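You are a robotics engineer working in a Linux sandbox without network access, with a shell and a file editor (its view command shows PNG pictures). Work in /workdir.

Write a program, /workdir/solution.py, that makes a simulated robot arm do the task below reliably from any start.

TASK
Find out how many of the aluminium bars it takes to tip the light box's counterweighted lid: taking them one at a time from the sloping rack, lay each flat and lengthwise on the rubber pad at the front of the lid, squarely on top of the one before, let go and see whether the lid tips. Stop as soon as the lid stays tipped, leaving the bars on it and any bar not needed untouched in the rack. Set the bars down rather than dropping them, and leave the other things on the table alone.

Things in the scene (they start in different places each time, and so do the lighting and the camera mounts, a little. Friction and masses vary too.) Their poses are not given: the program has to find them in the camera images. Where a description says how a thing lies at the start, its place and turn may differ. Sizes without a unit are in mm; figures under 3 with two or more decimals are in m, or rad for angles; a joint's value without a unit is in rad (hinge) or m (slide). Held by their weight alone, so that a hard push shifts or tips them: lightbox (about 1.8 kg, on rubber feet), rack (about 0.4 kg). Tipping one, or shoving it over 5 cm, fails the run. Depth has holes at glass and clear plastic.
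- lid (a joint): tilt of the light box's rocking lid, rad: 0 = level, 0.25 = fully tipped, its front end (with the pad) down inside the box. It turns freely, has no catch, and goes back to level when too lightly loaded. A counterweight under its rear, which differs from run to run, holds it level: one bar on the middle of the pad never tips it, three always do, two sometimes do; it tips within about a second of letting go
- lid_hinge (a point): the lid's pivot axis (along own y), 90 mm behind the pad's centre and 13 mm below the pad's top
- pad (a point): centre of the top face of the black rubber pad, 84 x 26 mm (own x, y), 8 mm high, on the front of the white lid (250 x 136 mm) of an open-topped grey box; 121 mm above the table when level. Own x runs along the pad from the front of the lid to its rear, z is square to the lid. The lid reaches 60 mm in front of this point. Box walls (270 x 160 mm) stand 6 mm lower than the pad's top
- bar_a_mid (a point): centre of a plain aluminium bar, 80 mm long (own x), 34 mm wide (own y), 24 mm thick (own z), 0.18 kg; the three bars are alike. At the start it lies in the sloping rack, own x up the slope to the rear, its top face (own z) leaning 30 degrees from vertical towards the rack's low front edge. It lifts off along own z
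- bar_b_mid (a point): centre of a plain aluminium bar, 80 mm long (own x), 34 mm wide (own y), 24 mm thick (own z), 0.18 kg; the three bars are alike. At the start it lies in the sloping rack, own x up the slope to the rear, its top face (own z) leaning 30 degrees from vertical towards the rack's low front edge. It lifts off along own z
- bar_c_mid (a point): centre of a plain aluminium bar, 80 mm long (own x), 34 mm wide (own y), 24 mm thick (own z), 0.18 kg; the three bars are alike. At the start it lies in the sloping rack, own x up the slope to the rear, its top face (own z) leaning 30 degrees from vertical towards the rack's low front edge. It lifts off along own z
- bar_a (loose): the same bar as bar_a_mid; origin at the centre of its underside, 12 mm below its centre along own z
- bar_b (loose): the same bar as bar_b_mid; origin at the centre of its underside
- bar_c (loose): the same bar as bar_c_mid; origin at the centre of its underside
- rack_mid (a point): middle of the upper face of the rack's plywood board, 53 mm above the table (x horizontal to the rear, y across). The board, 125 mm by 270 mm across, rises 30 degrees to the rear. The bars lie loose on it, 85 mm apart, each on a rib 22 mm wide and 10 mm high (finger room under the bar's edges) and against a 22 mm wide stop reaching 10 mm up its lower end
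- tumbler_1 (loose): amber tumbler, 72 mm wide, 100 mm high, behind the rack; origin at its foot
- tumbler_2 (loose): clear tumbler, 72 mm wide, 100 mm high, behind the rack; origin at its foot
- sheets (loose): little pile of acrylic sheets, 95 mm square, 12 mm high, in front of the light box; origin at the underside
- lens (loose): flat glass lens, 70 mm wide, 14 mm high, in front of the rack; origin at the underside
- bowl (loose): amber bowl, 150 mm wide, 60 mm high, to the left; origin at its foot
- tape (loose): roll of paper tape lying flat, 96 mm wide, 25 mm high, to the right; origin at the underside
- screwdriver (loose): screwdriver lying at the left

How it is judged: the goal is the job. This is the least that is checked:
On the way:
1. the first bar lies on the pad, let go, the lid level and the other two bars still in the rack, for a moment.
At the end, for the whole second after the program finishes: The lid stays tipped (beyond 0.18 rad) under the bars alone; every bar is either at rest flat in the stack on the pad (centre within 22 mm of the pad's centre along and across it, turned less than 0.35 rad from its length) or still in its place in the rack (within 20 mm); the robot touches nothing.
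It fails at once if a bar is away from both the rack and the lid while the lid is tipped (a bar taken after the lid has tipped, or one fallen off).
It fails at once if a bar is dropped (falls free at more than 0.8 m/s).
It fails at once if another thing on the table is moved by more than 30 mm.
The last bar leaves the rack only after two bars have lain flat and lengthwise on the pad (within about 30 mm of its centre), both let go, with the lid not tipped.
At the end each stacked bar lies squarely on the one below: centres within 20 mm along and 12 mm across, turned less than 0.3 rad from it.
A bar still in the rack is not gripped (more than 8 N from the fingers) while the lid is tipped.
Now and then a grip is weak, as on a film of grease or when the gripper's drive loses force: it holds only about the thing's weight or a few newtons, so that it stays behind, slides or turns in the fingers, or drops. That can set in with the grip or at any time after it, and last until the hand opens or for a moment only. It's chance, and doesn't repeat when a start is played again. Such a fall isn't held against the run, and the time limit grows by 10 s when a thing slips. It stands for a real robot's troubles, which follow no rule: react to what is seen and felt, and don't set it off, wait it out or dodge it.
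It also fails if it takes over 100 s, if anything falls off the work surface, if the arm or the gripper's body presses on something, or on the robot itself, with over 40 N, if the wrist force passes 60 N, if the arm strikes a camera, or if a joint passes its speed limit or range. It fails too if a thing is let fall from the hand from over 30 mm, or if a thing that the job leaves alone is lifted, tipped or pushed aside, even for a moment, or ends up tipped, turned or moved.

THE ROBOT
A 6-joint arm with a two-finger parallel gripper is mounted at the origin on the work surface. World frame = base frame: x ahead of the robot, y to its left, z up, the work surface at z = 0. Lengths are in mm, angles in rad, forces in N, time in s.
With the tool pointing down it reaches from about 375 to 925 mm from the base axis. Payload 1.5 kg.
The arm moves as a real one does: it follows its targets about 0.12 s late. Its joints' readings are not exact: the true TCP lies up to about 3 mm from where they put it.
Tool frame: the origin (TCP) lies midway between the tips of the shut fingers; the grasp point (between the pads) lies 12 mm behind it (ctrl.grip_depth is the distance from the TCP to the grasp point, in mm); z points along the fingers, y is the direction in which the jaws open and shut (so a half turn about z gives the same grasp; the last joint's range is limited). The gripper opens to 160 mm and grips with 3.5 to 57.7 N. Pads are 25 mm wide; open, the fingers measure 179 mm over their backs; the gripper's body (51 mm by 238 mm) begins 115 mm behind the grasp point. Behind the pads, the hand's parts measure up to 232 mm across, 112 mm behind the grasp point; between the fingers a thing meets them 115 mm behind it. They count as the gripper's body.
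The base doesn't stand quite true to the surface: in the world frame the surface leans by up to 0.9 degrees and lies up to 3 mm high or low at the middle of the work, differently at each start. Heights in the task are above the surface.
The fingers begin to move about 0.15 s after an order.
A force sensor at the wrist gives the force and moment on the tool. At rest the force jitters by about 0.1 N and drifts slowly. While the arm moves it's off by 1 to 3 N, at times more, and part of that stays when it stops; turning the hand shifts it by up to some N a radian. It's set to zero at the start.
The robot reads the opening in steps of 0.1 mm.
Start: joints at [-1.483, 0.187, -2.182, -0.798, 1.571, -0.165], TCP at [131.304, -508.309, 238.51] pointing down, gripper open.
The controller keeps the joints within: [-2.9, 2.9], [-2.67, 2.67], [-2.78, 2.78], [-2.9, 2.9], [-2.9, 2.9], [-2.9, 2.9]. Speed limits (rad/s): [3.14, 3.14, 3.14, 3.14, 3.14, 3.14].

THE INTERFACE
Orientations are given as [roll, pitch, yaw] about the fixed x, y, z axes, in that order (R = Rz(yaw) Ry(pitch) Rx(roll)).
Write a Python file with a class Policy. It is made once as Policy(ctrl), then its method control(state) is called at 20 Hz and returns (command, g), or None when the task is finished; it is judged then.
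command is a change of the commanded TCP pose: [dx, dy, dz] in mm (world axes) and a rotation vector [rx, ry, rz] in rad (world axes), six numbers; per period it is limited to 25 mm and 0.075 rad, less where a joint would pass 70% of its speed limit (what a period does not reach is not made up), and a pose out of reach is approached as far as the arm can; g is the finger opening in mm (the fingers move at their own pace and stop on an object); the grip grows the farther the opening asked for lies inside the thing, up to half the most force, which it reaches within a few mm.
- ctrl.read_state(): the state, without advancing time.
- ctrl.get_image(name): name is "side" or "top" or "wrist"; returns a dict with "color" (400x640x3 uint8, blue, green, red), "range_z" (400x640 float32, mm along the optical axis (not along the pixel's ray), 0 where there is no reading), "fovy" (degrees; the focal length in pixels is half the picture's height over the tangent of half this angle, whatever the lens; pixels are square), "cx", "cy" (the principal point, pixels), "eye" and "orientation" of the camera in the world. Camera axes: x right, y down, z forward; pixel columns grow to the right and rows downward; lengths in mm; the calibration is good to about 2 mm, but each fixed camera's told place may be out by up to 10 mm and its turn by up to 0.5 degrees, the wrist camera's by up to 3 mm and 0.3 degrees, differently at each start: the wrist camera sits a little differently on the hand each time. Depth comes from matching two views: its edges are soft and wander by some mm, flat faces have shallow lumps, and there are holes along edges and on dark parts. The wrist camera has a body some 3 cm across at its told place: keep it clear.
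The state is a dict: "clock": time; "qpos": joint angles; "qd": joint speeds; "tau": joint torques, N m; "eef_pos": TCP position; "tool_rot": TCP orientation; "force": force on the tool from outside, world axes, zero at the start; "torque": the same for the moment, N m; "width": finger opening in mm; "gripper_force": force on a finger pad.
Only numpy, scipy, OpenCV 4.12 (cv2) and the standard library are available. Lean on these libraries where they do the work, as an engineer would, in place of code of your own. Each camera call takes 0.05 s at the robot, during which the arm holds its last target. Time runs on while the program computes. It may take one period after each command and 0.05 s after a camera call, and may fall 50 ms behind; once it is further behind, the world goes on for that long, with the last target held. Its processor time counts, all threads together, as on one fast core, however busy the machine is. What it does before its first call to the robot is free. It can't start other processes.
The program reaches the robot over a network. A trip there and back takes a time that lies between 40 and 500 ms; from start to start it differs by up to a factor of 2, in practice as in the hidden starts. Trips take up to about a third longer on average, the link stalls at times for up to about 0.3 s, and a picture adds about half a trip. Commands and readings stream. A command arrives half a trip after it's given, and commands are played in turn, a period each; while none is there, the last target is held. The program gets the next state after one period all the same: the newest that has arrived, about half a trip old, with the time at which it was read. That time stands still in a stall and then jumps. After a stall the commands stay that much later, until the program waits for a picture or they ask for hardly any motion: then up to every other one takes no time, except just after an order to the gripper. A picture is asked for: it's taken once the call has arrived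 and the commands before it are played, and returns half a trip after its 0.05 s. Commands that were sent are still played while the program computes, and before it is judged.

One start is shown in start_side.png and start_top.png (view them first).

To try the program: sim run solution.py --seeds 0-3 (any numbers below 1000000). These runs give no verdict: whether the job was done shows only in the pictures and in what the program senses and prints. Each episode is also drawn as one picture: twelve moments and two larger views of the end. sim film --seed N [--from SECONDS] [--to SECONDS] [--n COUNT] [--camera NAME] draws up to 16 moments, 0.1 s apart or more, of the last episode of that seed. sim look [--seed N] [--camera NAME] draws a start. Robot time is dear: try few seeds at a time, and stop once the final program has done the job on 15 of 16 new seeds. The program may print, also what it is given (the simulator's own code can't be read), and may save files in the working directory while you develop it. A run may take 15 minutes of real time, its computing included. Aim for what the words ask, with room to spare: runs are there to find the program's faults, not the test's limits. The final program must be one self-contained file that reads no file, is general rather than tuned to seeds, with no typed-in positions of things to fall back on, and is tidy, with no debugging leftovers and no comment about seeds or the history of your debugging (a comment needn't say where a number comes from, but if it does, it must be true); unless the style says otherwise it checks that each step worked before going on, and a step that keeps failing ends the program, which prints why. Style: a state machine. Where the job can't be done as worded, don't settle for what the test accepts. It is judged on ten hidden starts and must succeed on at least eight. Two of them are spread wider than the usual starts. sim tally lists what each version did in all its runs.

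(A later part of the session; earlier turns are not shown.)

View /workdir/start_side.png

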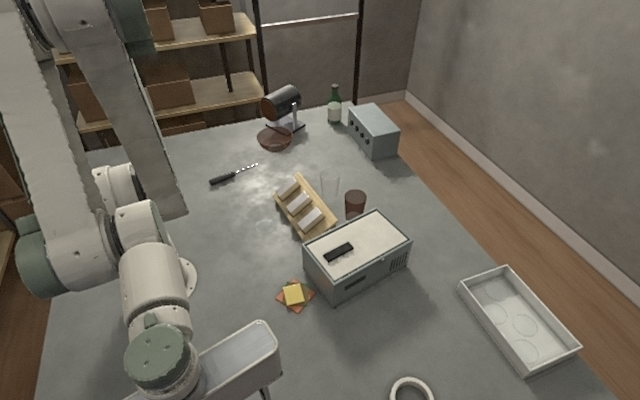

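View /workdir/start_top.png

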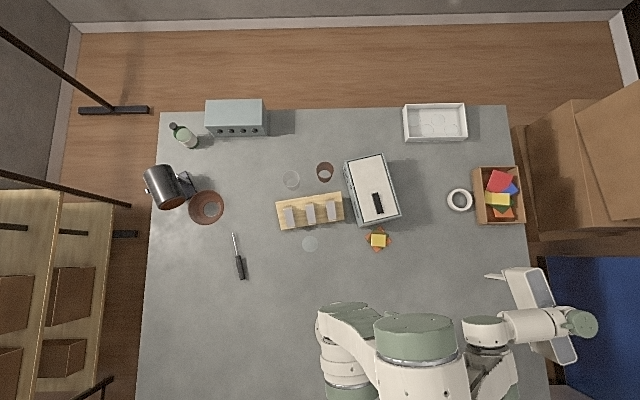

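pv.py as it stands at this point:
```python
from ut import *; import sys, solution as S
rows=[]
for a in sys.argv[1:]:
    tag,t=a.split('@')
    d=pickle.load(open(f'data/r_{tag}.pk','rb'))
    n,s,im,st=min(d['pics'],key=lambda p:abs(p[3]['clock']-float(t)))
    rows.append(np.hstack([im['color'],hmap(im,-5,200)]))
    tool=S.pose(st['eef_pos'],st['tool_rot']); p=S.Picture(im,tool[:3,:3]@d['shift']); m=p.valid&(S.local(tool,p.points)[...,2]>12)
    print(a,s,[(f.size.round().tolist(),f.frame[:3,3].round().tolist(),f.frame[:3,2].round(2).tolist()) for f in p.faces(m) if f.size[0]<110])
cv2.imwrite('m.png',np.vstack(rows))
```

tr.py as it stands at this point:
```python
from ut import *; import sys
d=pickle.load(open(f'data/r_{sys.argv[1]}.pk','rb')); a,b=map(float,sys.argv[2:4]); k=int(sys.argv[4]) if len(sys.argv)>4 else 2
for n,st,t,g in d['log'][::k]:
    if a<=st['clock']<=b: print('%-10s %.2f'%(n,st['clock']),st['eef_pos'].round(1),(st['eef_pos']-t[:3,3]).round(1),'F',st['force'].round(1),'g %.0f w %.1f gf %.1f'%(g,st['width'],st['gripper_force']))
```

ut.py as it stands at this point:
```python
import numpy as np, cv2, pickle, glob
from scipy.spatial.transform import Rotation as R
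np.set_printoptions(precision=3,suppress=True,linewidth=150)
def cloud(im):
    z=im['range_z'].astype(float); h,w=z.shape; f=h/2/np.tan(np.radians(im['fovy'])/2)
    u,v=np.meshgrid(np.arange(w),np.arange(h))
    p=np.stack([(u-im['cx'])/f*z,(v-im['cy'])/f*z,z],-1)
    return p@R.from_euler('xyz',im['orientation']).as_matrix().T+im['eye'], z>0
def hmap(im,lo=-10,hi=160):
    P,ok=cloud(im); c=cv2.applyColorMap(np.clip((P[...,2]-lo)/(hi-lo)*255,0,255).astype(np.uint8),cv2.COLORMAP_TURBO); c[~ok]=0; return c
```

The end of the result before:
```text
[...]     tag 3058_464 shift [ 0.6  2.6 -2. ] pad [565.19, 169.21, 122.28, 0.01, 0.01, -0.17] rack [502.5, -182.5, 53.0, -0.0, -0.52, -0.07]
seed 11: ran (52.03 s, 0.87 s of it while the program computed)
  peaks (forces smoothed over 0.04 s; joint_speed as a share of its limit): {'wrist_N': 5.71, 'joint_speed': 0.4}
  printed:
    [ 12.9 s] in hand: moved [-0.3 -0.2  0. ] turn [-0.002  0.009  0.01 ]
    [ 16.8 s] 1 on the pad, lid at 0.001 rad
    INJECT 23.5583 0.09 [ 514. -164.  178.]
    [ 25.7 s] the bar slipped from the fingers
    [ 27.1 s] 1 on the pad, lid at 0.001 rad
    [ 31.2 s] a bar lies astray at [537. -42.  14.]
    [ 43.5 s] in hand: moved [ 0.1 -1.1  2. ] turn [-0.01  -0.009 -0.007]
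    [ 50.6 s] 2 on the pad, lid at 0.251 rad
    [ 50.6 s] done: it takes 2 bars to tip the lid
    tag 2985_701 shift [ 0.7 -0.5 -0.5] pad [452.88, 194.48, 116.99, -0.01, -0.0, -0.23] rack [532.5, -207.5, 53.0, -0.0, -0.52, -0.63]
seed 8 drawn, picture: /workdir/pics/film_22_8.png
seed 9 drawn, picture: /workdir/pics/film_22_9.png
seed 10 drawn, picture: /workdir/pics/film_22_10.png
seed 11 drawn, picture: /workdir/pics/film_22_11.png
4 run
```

```bash
cd /workdir; python3 pv.py 3262_665@18.4 3030_766@41.9 2985_701@31.2 2985_701@43.5 >/dev/null; python3 tr.py 3030_766 42 49 4; python3 - <<'E'
from ut import *
for tag in ('3030_766','2985_701'):
    d=pickle.load(open(f'data/r_{tag}.pk','rb')); last=None; o=''
    for n,st,*_ in d['log']:
        if n!=last: o+=' %s@%.1f'%(n,st['clock']); last=n
    print(o, [round(p[3]['clock'],1) for p in d['pics']])
E
sim film --seed 11 --from 31 --to 49 --n 16 --camera side
```

View /workdir/m.png

```text
grip       42.08 [447.6  85.2 199.6] [-0.8 -0.5  0.1] F [ 1.2  0.4 -0.2] g 104 w 140.0 gf 0.0
grip       42.27 [448.   85.2 199.8] [-3.5 -3.4  1.3] F [ 1.2  0.1 -0.2] g 104 w 134.4 gf 0.0
grip       42.48 [450.9  87.1 199.4] [-5.6 -6.2  2.2] F [ 1.4 -0.7  0.1] g 104 w 105.3 gf 0.0
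grip       42.68 [455.4  91.3 198.1] [-7.4 -7.9  2.7] F [1.3 0.1 0.5] g 104 w 104.1 gf 0.0
grip       42.88 [461.5  96.9 196.3] [-8.6 -9.   2.9] F [ 1.  -0.  -0.1] g 104 w 104.0 gf 0.0
grip       43.08 [468.5 103.5 194.2] [-9.1 -9.5  2.9] F [ 1.   0.4 -0.1] g 104 w 104.0 gf 0.0
grip       43.28 [476.  110.5 192.1] [-8.8 -9.3  2.9] F [ 1.1  0.2 -0.4] g 104 w 104.0 gf 0.0
grip       43.48 [483.9 117.4 190.3] [-7.6 -8.5  2.9] F [ 0.9 -0.7 -0.6] g 104 w 104.0 gf 0.0
grip       43.68 [490.6 123.8 188.2] [-6.1 -7.   2.3] F [-0.1 -0.2  0. ] g 104 w 104.0 gf 0.0
grip       43.88 [496.2 129.  186.5] [-4. -5.  6.] F [ 0.3 -0.1  0.3] g 104 w 104.0 gf 0.0
grip       44.08 [500.6 132.9 184.2] [-0.7 -2.2 32. ] F [0.  0.9 1.6] g 104 w 104.0 gf 0.0
grip       44.28 [504.4 134.8 163.4] [ 3.1 -0.3 52.5] F [0.1 0.4 0.8] g 104 w 104.0 gf 0.0
grip       44.48 [504.  134.8 123.3] [ 2.7 -0.3 51.8] F [-0.3 -0.  -0.3] g 104 w 104.0 gf 0.0
grip       44.68 [503.4 134.7  80.9] [ 2.2 -0.4 32.1] F [ 0.8  0.3 -0.2] g 104 w 104.0 gf 0.0
grip       44.88 [502.4 134.5  51.3] [ 1.2 -0.6  3.8] F [-0.1  0.7 -0.9] g 104 w 104.0 gf 0.0
grip       45.08 [502.9 134.9  47.7] [ 1.7 -0.2  0.2] F [0.2 0.3 0.6] g 104 w 104.0 gf 0.0
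grip       45.28 [502.2 135.1  48.2] [0.9 0.1 4.5] F [-0.1 -0.1  0.1] g 104 w 104.0 gf 0.0
grip       45.48 [502.7 135.3  47.2] [ 1.5  0.4 16.5] F [0.4 0.2 0.9] g 104 w 104.0 gf 0.0
grip       45.68 [500.7 135.1  34.3] [-0.4  0.3 19.3] F [-0.1  0.9 -0.3] g 104 w 104.0 gf 0.0
grip       45.88 [500.7 135.   18.2] [-0.4  0.4 14.2] F [0.5 0.1 0.1] g 104 w 104.0 gf 0.0
grip       46.08 [500.6 135.    5.5] [-0.6  0.3  3. ] F [-0.   0.6 -0.3] g 104 w 104.0 gf 0.0
grip       46.28 [501.1 135.    2.5] [-0.1  0.4  0. ] F [ 0.4  0.2 -0.2] g 66 w 104.0 gf 0.0
grip       46.48 [501.3 134.8   2.6] [0.1 0.2 0.1] F [ 0.5  0.4 -0.3] g 66 w 89.9 gf 0.0
carry      46.68 [501.3 134.8   2.6] [-0.2  2.1 -4.4] F [0.2 0.7 0.3] g 66 w 79.9 gf 28.9
carry      46.88 [501.5 133.8   4.5] [ -0.8   7.1 -16. ] F [ 0.2  1.2 -1.3] g 66 w 80.0 gf 7.2
carry      47.08 [502.6 128.3  17.3] [ -0.4   6.6 -20. ] F [ 0.6  0.6 -0.7] g 66 w 79.9 gf 7.2
carry      47.28 [502.6 122.3  32.1] [ -0.5   1.  -25.3] F [-0.3 -0.5 -1.1] g 66 w 66.7 gf 0.0
after_loss 47.48 [503.9 121.1  54.8] [ 0.9 -0.2 -4.3] F [ 0.3 -0.1  1. ] g 104 w 66.0 gf 0.0
after_loss 47.68 [503.  121.   59.5] [-0.  -0.3  0.4] F [ 0.2  0.1 -0.7] g 104 w 66.0 gf 0.0
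after_loss 47.88 [502.6 121.   58.6] [-0.5 -0.3 -0.5] F [0.1 0.3 0.1] g 104 w 89.6 gf 0.0
after_loss 48.08 [502.6 121.   58.6] [-0.5 -0.4 -8.2] F [0.3 0.4 0.1] g 104 w 103.7 gf 0.0
after_loss 48.28 [500.9 120.8  60.8] [ -2.2  -0.8 -28.3] F [-0.3 -0.3 -1.6] g 104 w 104.0 gf 0.0
after_loss 48.48 [502.7 121.1  83. ] [ -0.5  -0.7 -20.9] F [ 0.3  0.4 -0. ] g 104 w 104.0 gf 0.0
check_lid  48.67 [503.9 121.5 102.7] [  0.7  -0.2 -10.1] F [ 0.3 -0.1  0.7] g 104 w 104.0 gf 0.0
check_lid  48.88 [501.2 121.3 105.1] [ -2.1  -0.5 -37.3] F [-0.5 -0.1 -1.7] g 104 w 104.0 gf 0.0
 survey@0.0 measure_pad@4.9 check_rack@5.5 grip@7.5 carry@11.0 set_down@13.4 check_lid@16.7 check_rack@18.0 grip@20.3 carry@23.8 after_loss@26.3 check_lid@27.6 check_rack@28.8 search@31.2 inspect_stray@40.5 grip@41.7 carry@46.6 after_loss@47.5 check_lid@48.6 check_rack@51.6 search@54.0 inspect_stray@56.0 grip@57.2 carry@62.1 set_down@64.2 check_lid@68.1 check_rack@70.7 grip@73.2 carry@76.7 set_down@79.6 check_lid@84.9 -@87.2 [0.1, 5.7, 7.7, 14.2, 18.2, 20.5, 29.0, 31.4, 33.6, 35.0, 36.9, 38.6, 40.7, 41.9, 51.8, 54.2, 56.2, 57.4, 64.7, 70.9, 73.3, 80.2, 86.4, 87.4]
 survey@0.0 measure_pad@4.0 check_rack@4.5 grip@6.5 carry@9.9 set_down@12.4 check_lid@15.4 check_rack@16.6 grip@19.0 carry@22.4 after_loss@24.6 check_lid@25.7 check_rack@27.0 inspect_stray@29.3 grip@31.1 carry@37.4 set_down@42.9 check_lid@46.1 -@50.5 [0.1, 4.7, 6.7, 12.9, 16.8, 19.1, 27.1, 29.5, 31.2, 43.5, 49.6, 50.6]
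picture: /workdir/pics/part_2_11.png
```

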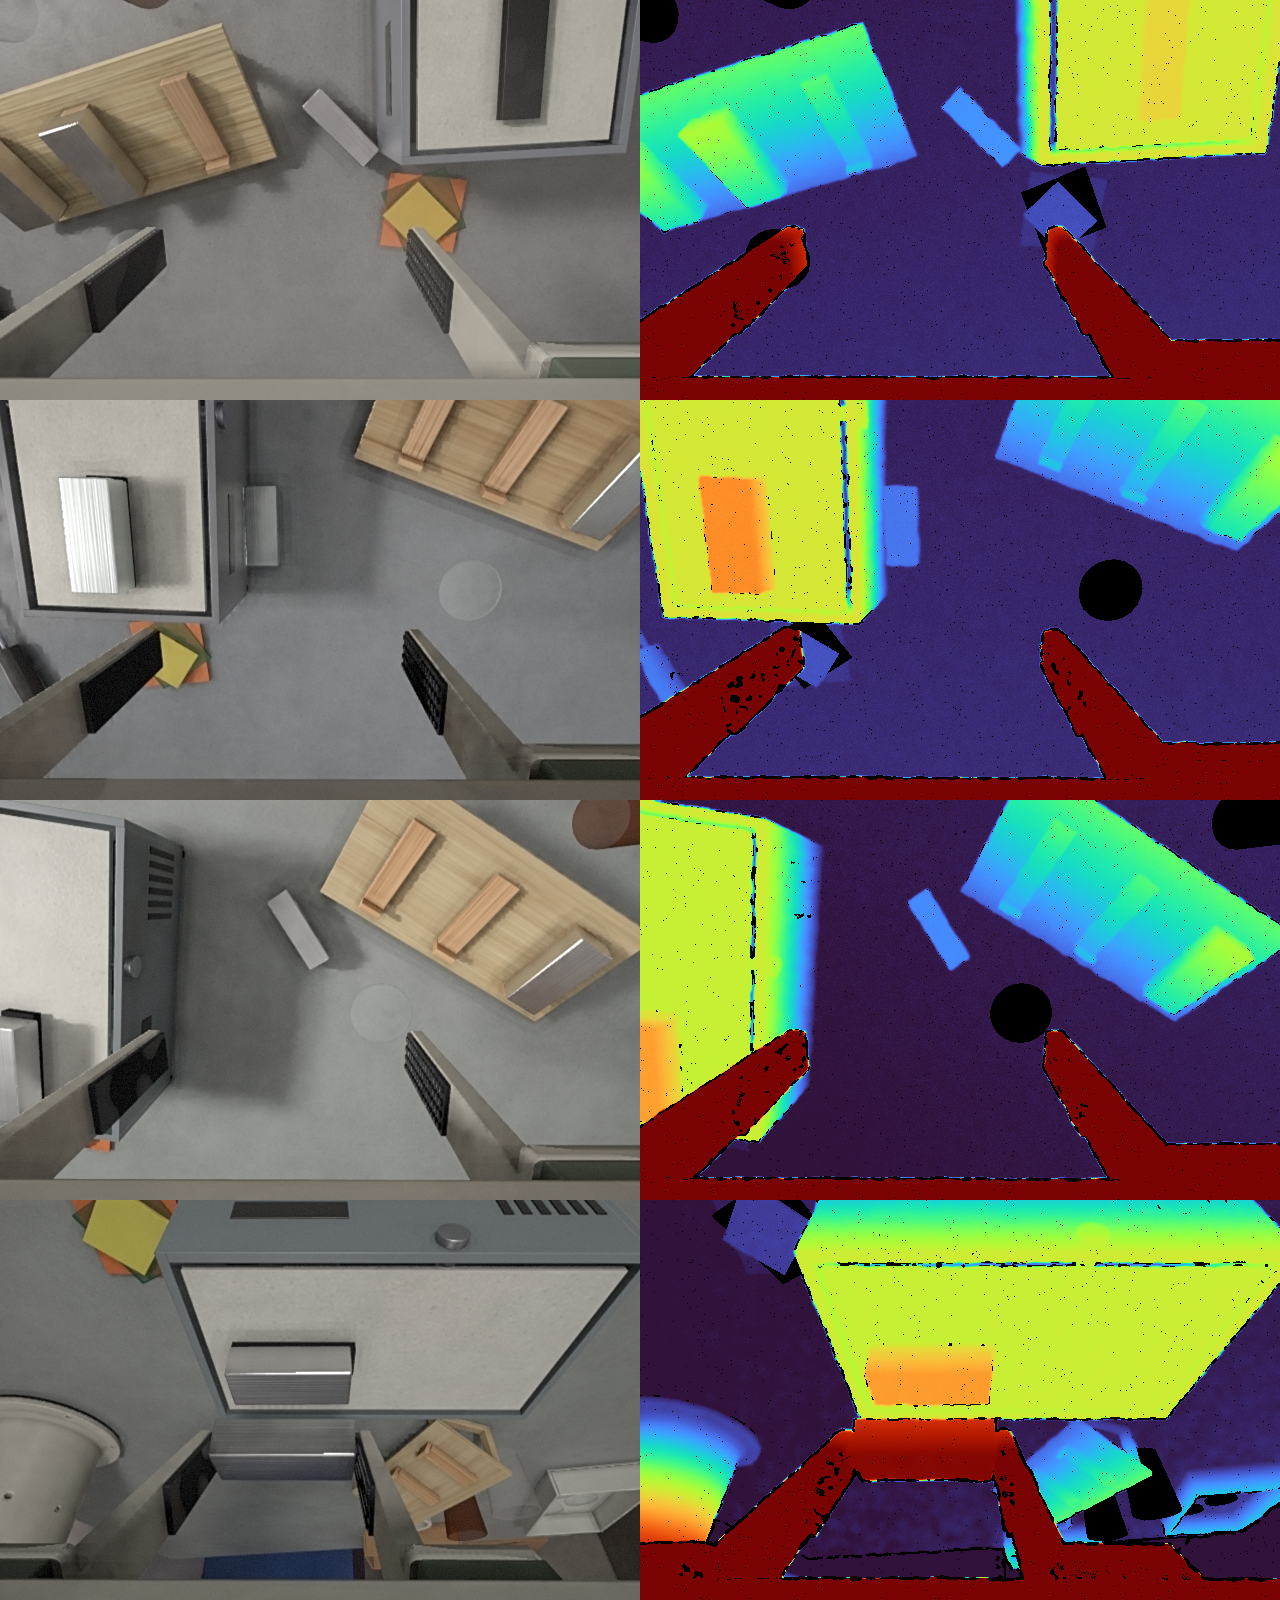

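```bash
cd /workdir; sed -n '/^# -* grasp planning/,$p' solution.py
```

```text
# ---------------------------------------------------------------- grasp planning

def awkwardness(tool):
    return lean(tool) ** 2 + 0.05 * to_vector(tool)[5] ** 2


def placing_pose(bar_in_hand, seat):
    """The handiest tool pose that lays the held bar flat with its centre at seat, or None."""
    tools = [seat @ turn @ np.linalg.inv(bar_in_hand) for turn in BAR_SYMMETRIES]
    tools = [t for t in tools if reachable(t) and reachable(raised(t, HOVER + 15))]
    return min(tools, key=awkwardness, default=None)


def landing_pose(bar_in_hand, seat):
    """Like placing_pose, but a bar that has turned too far to be held flat lands end first."""
    for give in sorted(np.linspace(-0.4, 0.4, 17), key=abs):
        centre = pose(bar_in_hand[:3, 3])
        tool = placing_pose(centre @ pose(rpy=(0, give, 0)) @ np.linalg.inv(centre) @ bar_in_hand, seat)
        if tool is not None:
            return raised(tool, -BAR[2] / 2 - underside(tool @ bar_in_hand, seat))
    return None


def collides(tool, opening, points):
    p = local(tool, points)
    x, y, z = abs(p[:, 0]), abs(p[:, 1]) - opening / 2, p[:, 2]
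    fingers = (x < FINGER_HALF_WIDTH + 2) & (y > -2) & (y < FINGER_THICKNESS + 2) & (z < 1.5)
    body = (x < 31) & (abs(p[:, 1]) < 124) & (z < -118)
    camera = np.linalg.norm(p - CAMERA_ON_HAND, axis=1) < 40
    return (fingers | body | camera).sum() > 6


def plan_grasp(bar, seat, points):
    """The best free grasp of a bar, across it or by its ends, that can lay it flat at seat."""
    own = local(bar, points)
    points = points[(np.abs(own) > BAR / 2 + 4).any(1) & (np.linalg.norm(own, axis=1) < 280)]
    options = []
    for jaw, side, angle in product((1, 0), (1, -1), np.radians(np.arange(0, 360, 5))):
        y, across = side * np.eye(3)[jaw], np.eye(3)[1 - jaw]
        z = np.cos(angle) * np.eye(3)[2] + np.sin(angle) * across
        if abs(z[2]) < np.cos(MAX_LEAN) or -bar[2, :3] @ z < np.cos(MAX_LEAN):
            continue
        depth = (BAR[2] / 2 - TIP_CLEARANCE - FINGER_HALF_WIDTH * abs(z @ across)) / abs(z[2])
        grip = frame_xz(np.cross(y, z), z, depth * z)
        cost = awkwardness(bar @ grip) + 2 * np.arccos(abs(z[2])) ** 2 + (jaw == 0)
        for gap, penalty in ((24, 0), (12, 0.5)):
            options.append((cost + penalty, grip, BAR[jaw], BAR[jaw] + gap))
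    for _, grip, width, opening in sorted(options, key=lambda option: option[0]):
        tool, in_hand = bar @ grip, np.linalg.inv(grip)
        before = tool @ pose((0, 0, -STANDOFF))
        if (all(map(reachable, (tool, before, raised(before, 80))))
                and not collides(tool, opening, points)
                and placing_pose(in_hand, seat) is not None):
            return Grasp(tool, in_hand, width, opening)
    return None


def view_pose(target, yaw, gap, ahead=50.0):
    """A tool pose that shows the target point `ahead` of the fingertips and `gap` beyond them."""
    for pitch in (0, 0.15, -0.15, 0.3, -0.3, 0.45, -0.45):
        tool = pose(target, (0, pitch, yaw)) @ DOWN @ pose((-ahead, 0, -gap))
        if reachable(tool):
            return tool
    raise Failure(f"no view of {np.round(target)} is within reach")


# ---------------------------------------------------------------- the robot

class Arm:
    """Motions and pictures.  Its generators yield one command per period."""

    def __init__(self, ctrl):
        self.ctrl = ctrl
        self.state = ctrl.read_state()
        self.target = self.tool
        self.opening = self.state["width"]
        self.camera_shift = np.zeros(3)

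    @property
    def tool(self):
        return pose(self.state["eef_pos"], self.state["tool_rot"])

    @property
    def clock(self):
        return self.state["clock"]

    def step(self, tool):
        turn = Rotation.from_matrix(tool[:3, :3] @ self.target[:3, :3].T).as_rotvec()
        command = np.r_[tool[:3, 3] - self.target[:3, 3], turn]
        self.target = tool
        return command, self.opening

    def move(self, *legs, abort=lambda: False, open_above=np.inf):
        """Go along legs (tool pose, top speed), rounding the corners; False if aborted.

        The fingers open wide once they are higher than open_above.
        """
        start = to_vector(self.target)
        changes = np.diff([start] + [to_vector(tool) for tool, _ in legs], axis=0)
        lengths = np.linalg.norm(changes[:, :3], axis=1)
        durations = np.max([1.5 * lengths / [speed for _, speed in legs],
                            1.5 * np.linalg.norm(changes[:, 3:] / TURN_SPEED, axis=1),
                            np.sqrt(6 * lengths / 1000) + PERIOD], axis=0)
        overlaps = 0.3 * np.minimum(durations[:-1], durations[1:])
        begins = np.r_[0, np.cumsum(durations[:-1] - overlaps)]
        time, pace = 0.0, 1.0
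        while time < begins[-1] + durations[-1] and pace > 0:
            if pace < 1 or abort():
                pace -= 0.2
            time += PERIOD * max(pace, 0)
            if self.target[2, 3] > open_above:
                self.opening = VIEW_OPENING
            u = np.clip((time - begins) / durations, 0, 1)
            yield self.step(from_vector(start + (u * u * (3 - 2 * u)) @ changes))
        return pace == 1

    def wait(self, done, timeout):
        """Hold still until done() is true; False if the time runs out first."""
        deadline = self.clock + timeout
        while not done():
            if self.clock > deadline:
                return False
            yield self.step(self.target)
        return True

    def settle(self, quiet=0.12):
        """Wait for the arm to arrive and stand still; if it fell short, go on from where it is."""
        began, moved = self.clock, self.clock

        def still():
            nonlocal moved
            late = distance(self.tool, self.target) > 2.5 and self.clock < began + 1.0
            if late or np.abs(self.state["qd"]).max() > 0.02:
                moved = self.clock
            return self.clock > moved + quiet

        yield from self.wait(still, 2.5)
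        if distance(self.tool, self.target) > 4:
            self.target = self.tool

    def picture(self):
        image = self.ctrl.get_image("wrist")
        self.state = self.ctrl.read_state()
        return Picture(image, self.tool[:3, :3] @ self.camera_shift)


class Policy:
    """The state machine.  Each state is a generator that returns the next state."""

    def __init__(self, ctrl):
        self.ctrl = ctrl
        self.arm = Arm(ctrl)
        self.pad = None         # the pad's frame with the lid level
        self.tilt = 0.0
        self.rack = None
        self.slots = []         # where the bars lay in the rack, nearest to the pad first
        self.stack = []         # the bars that lie squarely on the pad, lowest first
        self.grasp = None
        self.bar = None         # where the bar being handled was last known to be
        self.taken = 0          # bars that have left the rack
        self.next_look = 0.0    # the time before which the lid may still be on its way
        self.tries = Counter()
        self.machine = self.run()

    def control(self, state):
        self.arm.state = state
        return next(self.machine, None)

    def run(self):
        state = self.survey
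        try:
            while state:
                state = yield from state()
        except Failure as failure:
            self.say(f"giving up in {state.__name__}: {failure}")
            yield from self.arm.settle()

    # ------------------------------------------------------------ helpers

    def say(self, text):
        print(f"[{self.arm.clock:5.1f} s] {text}")

    def retry(self, why, state):
        """Go on to a state after a setback, unless this one keeps happening to the same bar."""
        self.tries[why, len(self.stack)] += 1
        if self.tries[why, len(self.stack)] >= MAX_TRIES:
            raise Failure(f"{why}, {MAX_TRIES} times")
        self.say(why)
        return state

    def stack_top(self):
        return self.pad[2, 3] + BAR[2] * len(self.stack)

    def seat(self, tilt=0.0):
        """Where the next bar's centre goes: between the pad's centre and the bar below."""
        below = local(self.pad, self.stack[-1][:3, 3]) if self.stack else np.zeros(3)
        return tilted(self.pad, tilt) @ pose((*below[:2] / 2, BAR[2] * (len(self.stack) + 0.5)))

    def route(self, goal, floor, speed):
        """Legs to the goal that cross over the table no lower than floor."""
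        here = self.arm.target
        if np.hypot(*(goal - here)[:2, 3]) < 70:
            return [(goal, speed)]
        legs = [raised(here, floor - here[2, 3])] if here[2, 3] < floor else []
        if goal[2, 3] < floor:
            legs.append(raised(goal, floor - goal[2, 3]))
        return [(tool, speed) for tool in legs + [goal]]

    def look(self, tool, not_before=0.0):
        """Take the empty hand to a view: the picture, and which of its pixels are not the hand."""
        arm = self.arm
        floor = self.stack_top() + 55
        yield from arm.move(*self.route(tool, floor, 400), open_above=floor - 20)
        yield from arm.settle()
        yield from arm.wait(lambda: arm.clock > not_before, 3.0)
        picture = arm.picture()
        return picture, picture.valid & (local(arm.tool, picture.points)[..., 2] > 12)

    def lid_view(self):
        target = self.pad[:3, 3] + (0, 0, BAR[2] * (len(self.stack) + 1))
        return view_pose(target, to_vector(self.pad @ DOWN)[5], 85, ahead=30)

    def in_slot(self, bar):
        return any(distance(bar, slot) < 12 and abs(bar[:3, 2] @ slot[:3, 2]) > 0.97
                   for slot in self.slots)

    def is_scenery(self, bar):
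        """The pad, a rib and the like pass for the face of a bar sunk in what they stand on."""
        x, y, z = local(tilted(self.pad, self.tilt), bar[:3, 3])
        in_box = abs(x + PAD_FROM_BOX_CENTRE) < BOX[0] / 2 and abs(y) < BOX[1] / 2 and z < -4
        in_board = any((np.abs(local(slot, bar[:3, 3]) - (0, 0, -29)) < (20, 12, 8)).all()
                       for slot in self.slots)
        return in_box or in_board or underside(bar, self.pad) < -PAD_HEIGHT - 8

    def off_the_box(self, point):
        """The horizontal direction away from the box for a point close beside it, else zero."""
        own = local(self.pad, point)[:2] + (PAD_FROM_BOX_CENTRE, 0)
        out = own - np.clip(own, -BOX / 2, BOX / 2)
        gap = np.linalg.norm(out)
        return self.pad[:3, :2] @ out / gap if 0 < gap < 60 else np.zeros(3)

    def loose_bars(self, picture, mask):
        """The bars in view that are neither in the stack nor in their places in the rack."""
        lid_motion = tilted(self.pad, self.tilt) @ np.linalg.inv(self.pad)
        found = [bar for bar in picture.bars(mask)
                 if not self.in_slot(bar) and not self.is_scenery(bar)
                 and all(distance(bar, lid_motion @ laid) > 14 for laid in self.stack)]
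        return sorted(found, key=lambda bar: distance(bar, self.bar))

    def read_stack(self, picture, mask):
        """Bring the stack up to date from a view of the lid; return the bars that lie askew."""
        pad = tilted(self.pad, self.tilt)
        x, y, z = local(pad, picture.points[mask]).T
        over_pad = z[(abs(x) < 25) & (abs(y) < 8) & (z > -5)]
        if len(over_pad):
            del self.stack[round(np.percentile(over_pad, 80) / BAR[2]):]
        limits = SQUARE_WHEN_TIPPED if self.tilt > TIPPED_TILT else SQUARE
        on_lid = [bar for bar in picture.bars(mask)
                  if (np.abs(local(pad, bar[:3, 3]) - (65, 0, 45)) < (140, 85, 50)).all()]
        askew = []
        for bar in sorted(on_lid, key=lambda bar: local(pad, bar[:3, 3])[2]):
            layer = stack_layer(bar, pad)
            if layer is not None and layer <= len(self.stack):
                del self.stack[layer:]
                level = self.pad @ np.linalg.inv(pad) @ bar
                self.say(f"layer {layer} {np.round([offset(level, base) for base in [self.pad] + self.stack[-1:]],2).tolist()} z {local(pad, bar[:3,3])[2]:.1f}")
                if all(np.less(offset(level, base), limits).all()
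                       for base in [self.pad] + self.stack[-1:]):
                    self.stack.append(level)
                    continue
            askew.append(bar)
        return askew

    def choose(self, bar, picture, mask):
        """Plan how to take this bar."""
        self.bar = bar
        self.grasp = plan_grasp(bar, self.seat(), obstacles(picture, mask))
        if self.grasp is None:
            return self.retry(f"no free grasp on the bar", self.search)
        return self.grip

    def lost(self):
        return self.arm.state["width"] < self.grasp.width - 6

    def after_loss(self):
        """Let the hand rise from where the bar left it, then find out where the bars are."""
        arm = self.arm
        self.bar = arm.tool
        yield from self.let_go(self.grasp.opening)
        near_lid = distance(self.bar, self.pad) < 250
        return self.retry("the bar slipped from the fingers",
                          self.check_lid if near_lid else self.check_rack)

    def let_go(self, opening):
        arm = self.arm
        arm.opening = opening
        if not (yield from arm.wait(lambda: arm.state["width"] > opening - 5, 3.0)):
            raise Failure("the fingers do not open")
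        self.next_look = arm.clock + 1.8
        yield from arm.move((arm.target @ pose((0, 0, -STANDOFF)), 200))

    # ------------------------------------------------------------ states

    def survey(self):
        """Find the box and the rack roughly, and swing round the base towards the box."""
        arm = self.arm
        top = Picture(self.ctrl.get_image("top"))
        (box, box_misfit), (rack, rack_misfit) = locate(top, (box_model, rack_model))
        if box_misfit > 50 or rack_misfit > 35:
            return self.retry("the box or the rack is not to be seen", self.survey)
        self.pad = box @ pose((PAD_FROM_BOX_CENTRE, 0, PAD_HEIGHT))
        self.rack = rack @ pose((0, 0, RACK_HEIGHT), (0, -RACK_SLOPE, 0))
        arm.opening = VIEW_OPENING
        view = self.lid_view()
        via = (to_vector(arm.target) + to_vector(view)) / 2
        via[:2] *= max(1, 480 / np.hypot(*via[:2]))
        yield from arm.move((from_vector(via), 450), (view, 450))
        yield from arm.settle(quiet=0.6)
        arm.target = arm.tool
        return self.measure_pad

    def measure_pad(self):
        """Calibrate the wrist camera on the fingers and find the pad exactly."""
        arm = self.arm
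        arm.camera_shift = np.zeros(3)
        picture, mask = yield from self.look(self.lid_view())
        arm.camera_shift = camera_shift(picture, arm.tool, arm.state["width"])
        pad = find_pad(picture, mask, self.pad)
        if pad is None:
            return self.retry("the pad is not to be seen", self.measure_pad)
        self.pad = pose(arm.tool[:3, :3] @ arm.camera_shift) @ pad
        return self.check_rack

    def check_rack(self):
        """Count the bars in the rack; take the next one if all the others are accounted for."""
        target = (self.rack @ pose((0, 0, BAR_ABOVE_BOARD)))[:3, 3]
        view = view_pose(target, to_vector(self.rack @ DOWN)[5], 115, ahead=55)
        picture, mask = yield from self.look(view)
        bars = sorted(picture.bars(mask), key=lambda bar: distance(bar, self.pad))
        if not self.slots:
            bars = [bar for bar in bars if (np.abs(local(self.rack, bar[:3, 3] ) - (0, 0, BAR_ABOVE_BOARD)) < (35, 125, 18)).all()]
            if len(bars) != BAR_COUNT:
                return self.retry("not all the bars are to be seen in the rack", self.check_rack)
            self.slots = bars
        waiting = [bar for bar in bars if self.in_slot(bar)]
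        self.taken = BAR_COUNT - len(waiting)
        if self.taken > len(self.stack):
            strays = self.loose_bars(picture, mask)
            if strays:
                self.bar = strays[0]
                return self.inspect_stray
            return self.search
        return self.choose(waiting[0], picture, mask)

    def search(self):
        """Look from high up for a bar that has gone astray, beginning where it was lost."""
        x, y = self.bar[:2, 3]
        for dx, dy in ((0, 0), (-130, 0), (130, 0), (0, 170), (0, -170)):
            spot = np.array([x + dx, y + dy, 30.0])
            spot[:2] *= np.clip(np.hypot(*spot[:2]), 440, 800) / np.hypot(*spot[:2])
            view = view_pose(spot, np.arctan2(spot[1], spot[0]), self.stack_top() + 40)
            picture, mask = yield from self.look(view)
            strays = self.loose_bars(picture, mask)
            if strays:
                self.bar = strays[0]
                return self.inspect_stray
        return self.retry("a bar is missing", self.check_lid)

    def inspect_stray(self):
        """Take a close look at a stray bar from right above it."""
        spot = self.bar[:3, 3] + 40 * self.off_the_box(self.bar[:3, 3])
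        gap = max(100, self.stack_top() + 55 - spot[2])
        picture, mask = yield from self.look(view_pose(spot, np.arctan2(spot[1], spot[0]), gap, 60))
        strays = self.loose_bars(picture, mask)
        if not strays:
            return self.retry("the stray bar is not where it was seen", self.search)
        self.say(f"a bar lies astray at {np.round(strays[0][:3, 3])}")
        return self.choose(strays[0], picture, mask)

    def grip(self):
        """Reach round the chosen bar and close the fingers on it."""
        arm, grasp = self.arm, self.grasp
        arm.opening = grasp.opening
        before = grasp.tool @ pose((0, 0, -STANDOFF))
        above = raised(before, max(arm.target[2, 3] - before[2, 3] - 15, 0))
        yield from arm.move((above, 300), (before, 250))
        yield from arm.settle()
        rest = arm.state["force"]

        def blocked():
            return np.linalg.norm(arm.state["force"] - rest) > 8

        yield from arm.move((grasp.tool, 80), abort=blocked)
        yield from arm.wait(lambda: blocked() or distance(arm.tool, grasp.tool) < 1.5, 1.0)
        if blocked():
            yield from arm.move((before, 150))
            return self.retry("the fingers met something on the way to the bar", self.check_rack)
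        arm.opening = grasp.width - SQUEEZE
        yield from arm.wait(lambda: arm.state["gripper_force"] > 15 or self.lost(), 2.0)
        if abs(arm.state["width"] - grasp.width) > 4 or arm.state["gripper_force"] < 15:
            yield from self.let_go(grasp.opening)
            return self.retry("the fingers have no firm hold of the bar", self.check_rack)
        return self.carry

    def carry(self):
        """Lift the bar off and bring it over its seat."""
        arm, grasp = self.arm, self.grasp
        hover = raised(placing_pose(grasp.bar_in_hand, self.seat()), HOVER)
        off = (self.rack[:3, 2] if self.in_slot(self.bar)
               else (0, 0, 1) + 0.45 * self.off_the_box(self.bar[:3, 3]))
        self.taken = max(self.taken, len(self.stack) + 1)
        lifted = pose(30 * off) @ arm.target
        legs = [(lifted, 80), (raised(lifted, max(hover[2, 3] - lifted[2, 3], 0)), 250), (hover, 330)]
        if not (yield from arm.move(*legs, abort=self.lost)):
            return self.after_loss
        return self.set_down

    def set_down(self):
        """See how the bar sits in the fingers, then lower it flat on to its seat."""
        arm, grasp = self.arm, self.grasp
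        yield from arm.settle()
        picture = arm.picture()
        if self.lost():
            return self.after_loss
        x, y, z = np.moveaxis(local(arm.tool, picture.points), 2, 0)
        hand = (z < -75) | ((abs(y) > grasp.width / 2 - 1) & (abs(x) < 16) & (z < 3))
        expected = arm.tool @ grasp.bar_in_hand
        self.tilt = lid_tilt(picture, picture.valid & (z > 12), self.pad)
        bars = [bar for bar in self.loose_bars(picture, picture.valid & ~hand)
                if distance(bar, arm.tool) < 45]
        if not bars:
            return self.retry("the bar is not to be seen in the fingers", self.set_down)
        in_hand = np.linalg.inv(arm.tool) @ bars[0]
        seat = self.seat(self.tilt)
        tool = landing_pose(in_hand, seat)
        if tool is None:
            raise Failure("the bar has turned too far in the fingers")
        self.say(f"in hand: moved {local(expected, bars[0][:3, 3]).round(1)} turn {Rotation.from_matrix(tool[:3,:3]@arm.tool[:3,:3].T).as_rotvec().round(3)}")
        hanging = arm.state["force"][2]

        def load():
            return arm.state["force"][2] - hanging

        yield from arm.move((raised(tool, 9), 70), (tool, 20),
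                            abort=lambda: self.lost() or load() > 5)
        yield from arm.settle(quiet=0.25)
        for extra in (1.2, 2.4, 3.6):
            if self.lost() or load() > TOUCH:
                break
            yield from arm.move((raised(tool, -extra), 20))
            yield from arm.settle(quiet=0.4)
        self.say(f"load {load():.1f} at {(arm.tool-tool)[:3,3].round(1)}")
        if self.lost():
            return self.after_loss
        self.bar = seat
        yield from self.let_go(grasp.width + (28 if grasp.width < BAR[0] else 60))
        return self.check_lid

    def check_lid(self):
        """See whether the lid has tipped and whether the top bar lies squarely on the stack."""
        picture, mask = yield from self.look(self.lid_view(), not_before=self.next_look)
        before, self.tilt = self.tilt, lid_tilt(picture, mask, self.pad)
        if abs(self.tilt - before) > STEADY:
            self.next_look = self.arm.clock + 0.8
            self.tries["moving lid"] += 1
            if self.tries["moving lid"] > 20:
                raise Failure("the lid does not come to rest")
            return self.check_lid
        askew = self.read_stack(picture, mask)
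        if askew:
            return self.retry("a bar lies askew on the lid", self.choose(askew[-1], picture, mask))
        self.say(f"{len(self.stack)} on the pad, lid at {self.tilt:.3f} rad")
        if self.tilt > TIPPED_TILT:
            if len(self.stack) < self.taken:
                return self.retry("the lid is tipped but a bar is not on the stack", self.search)
            self.say(f"done: it takes {len(self.stack)} bars to tip the lid")
            return None
        if len(self.stack) == BAR_COUNT:
            self.next_look = self.arm.clock + 1.0
            return self.retry("the lid is not tipped under all the bars", self.check_lid)
        return self.check_rack
```

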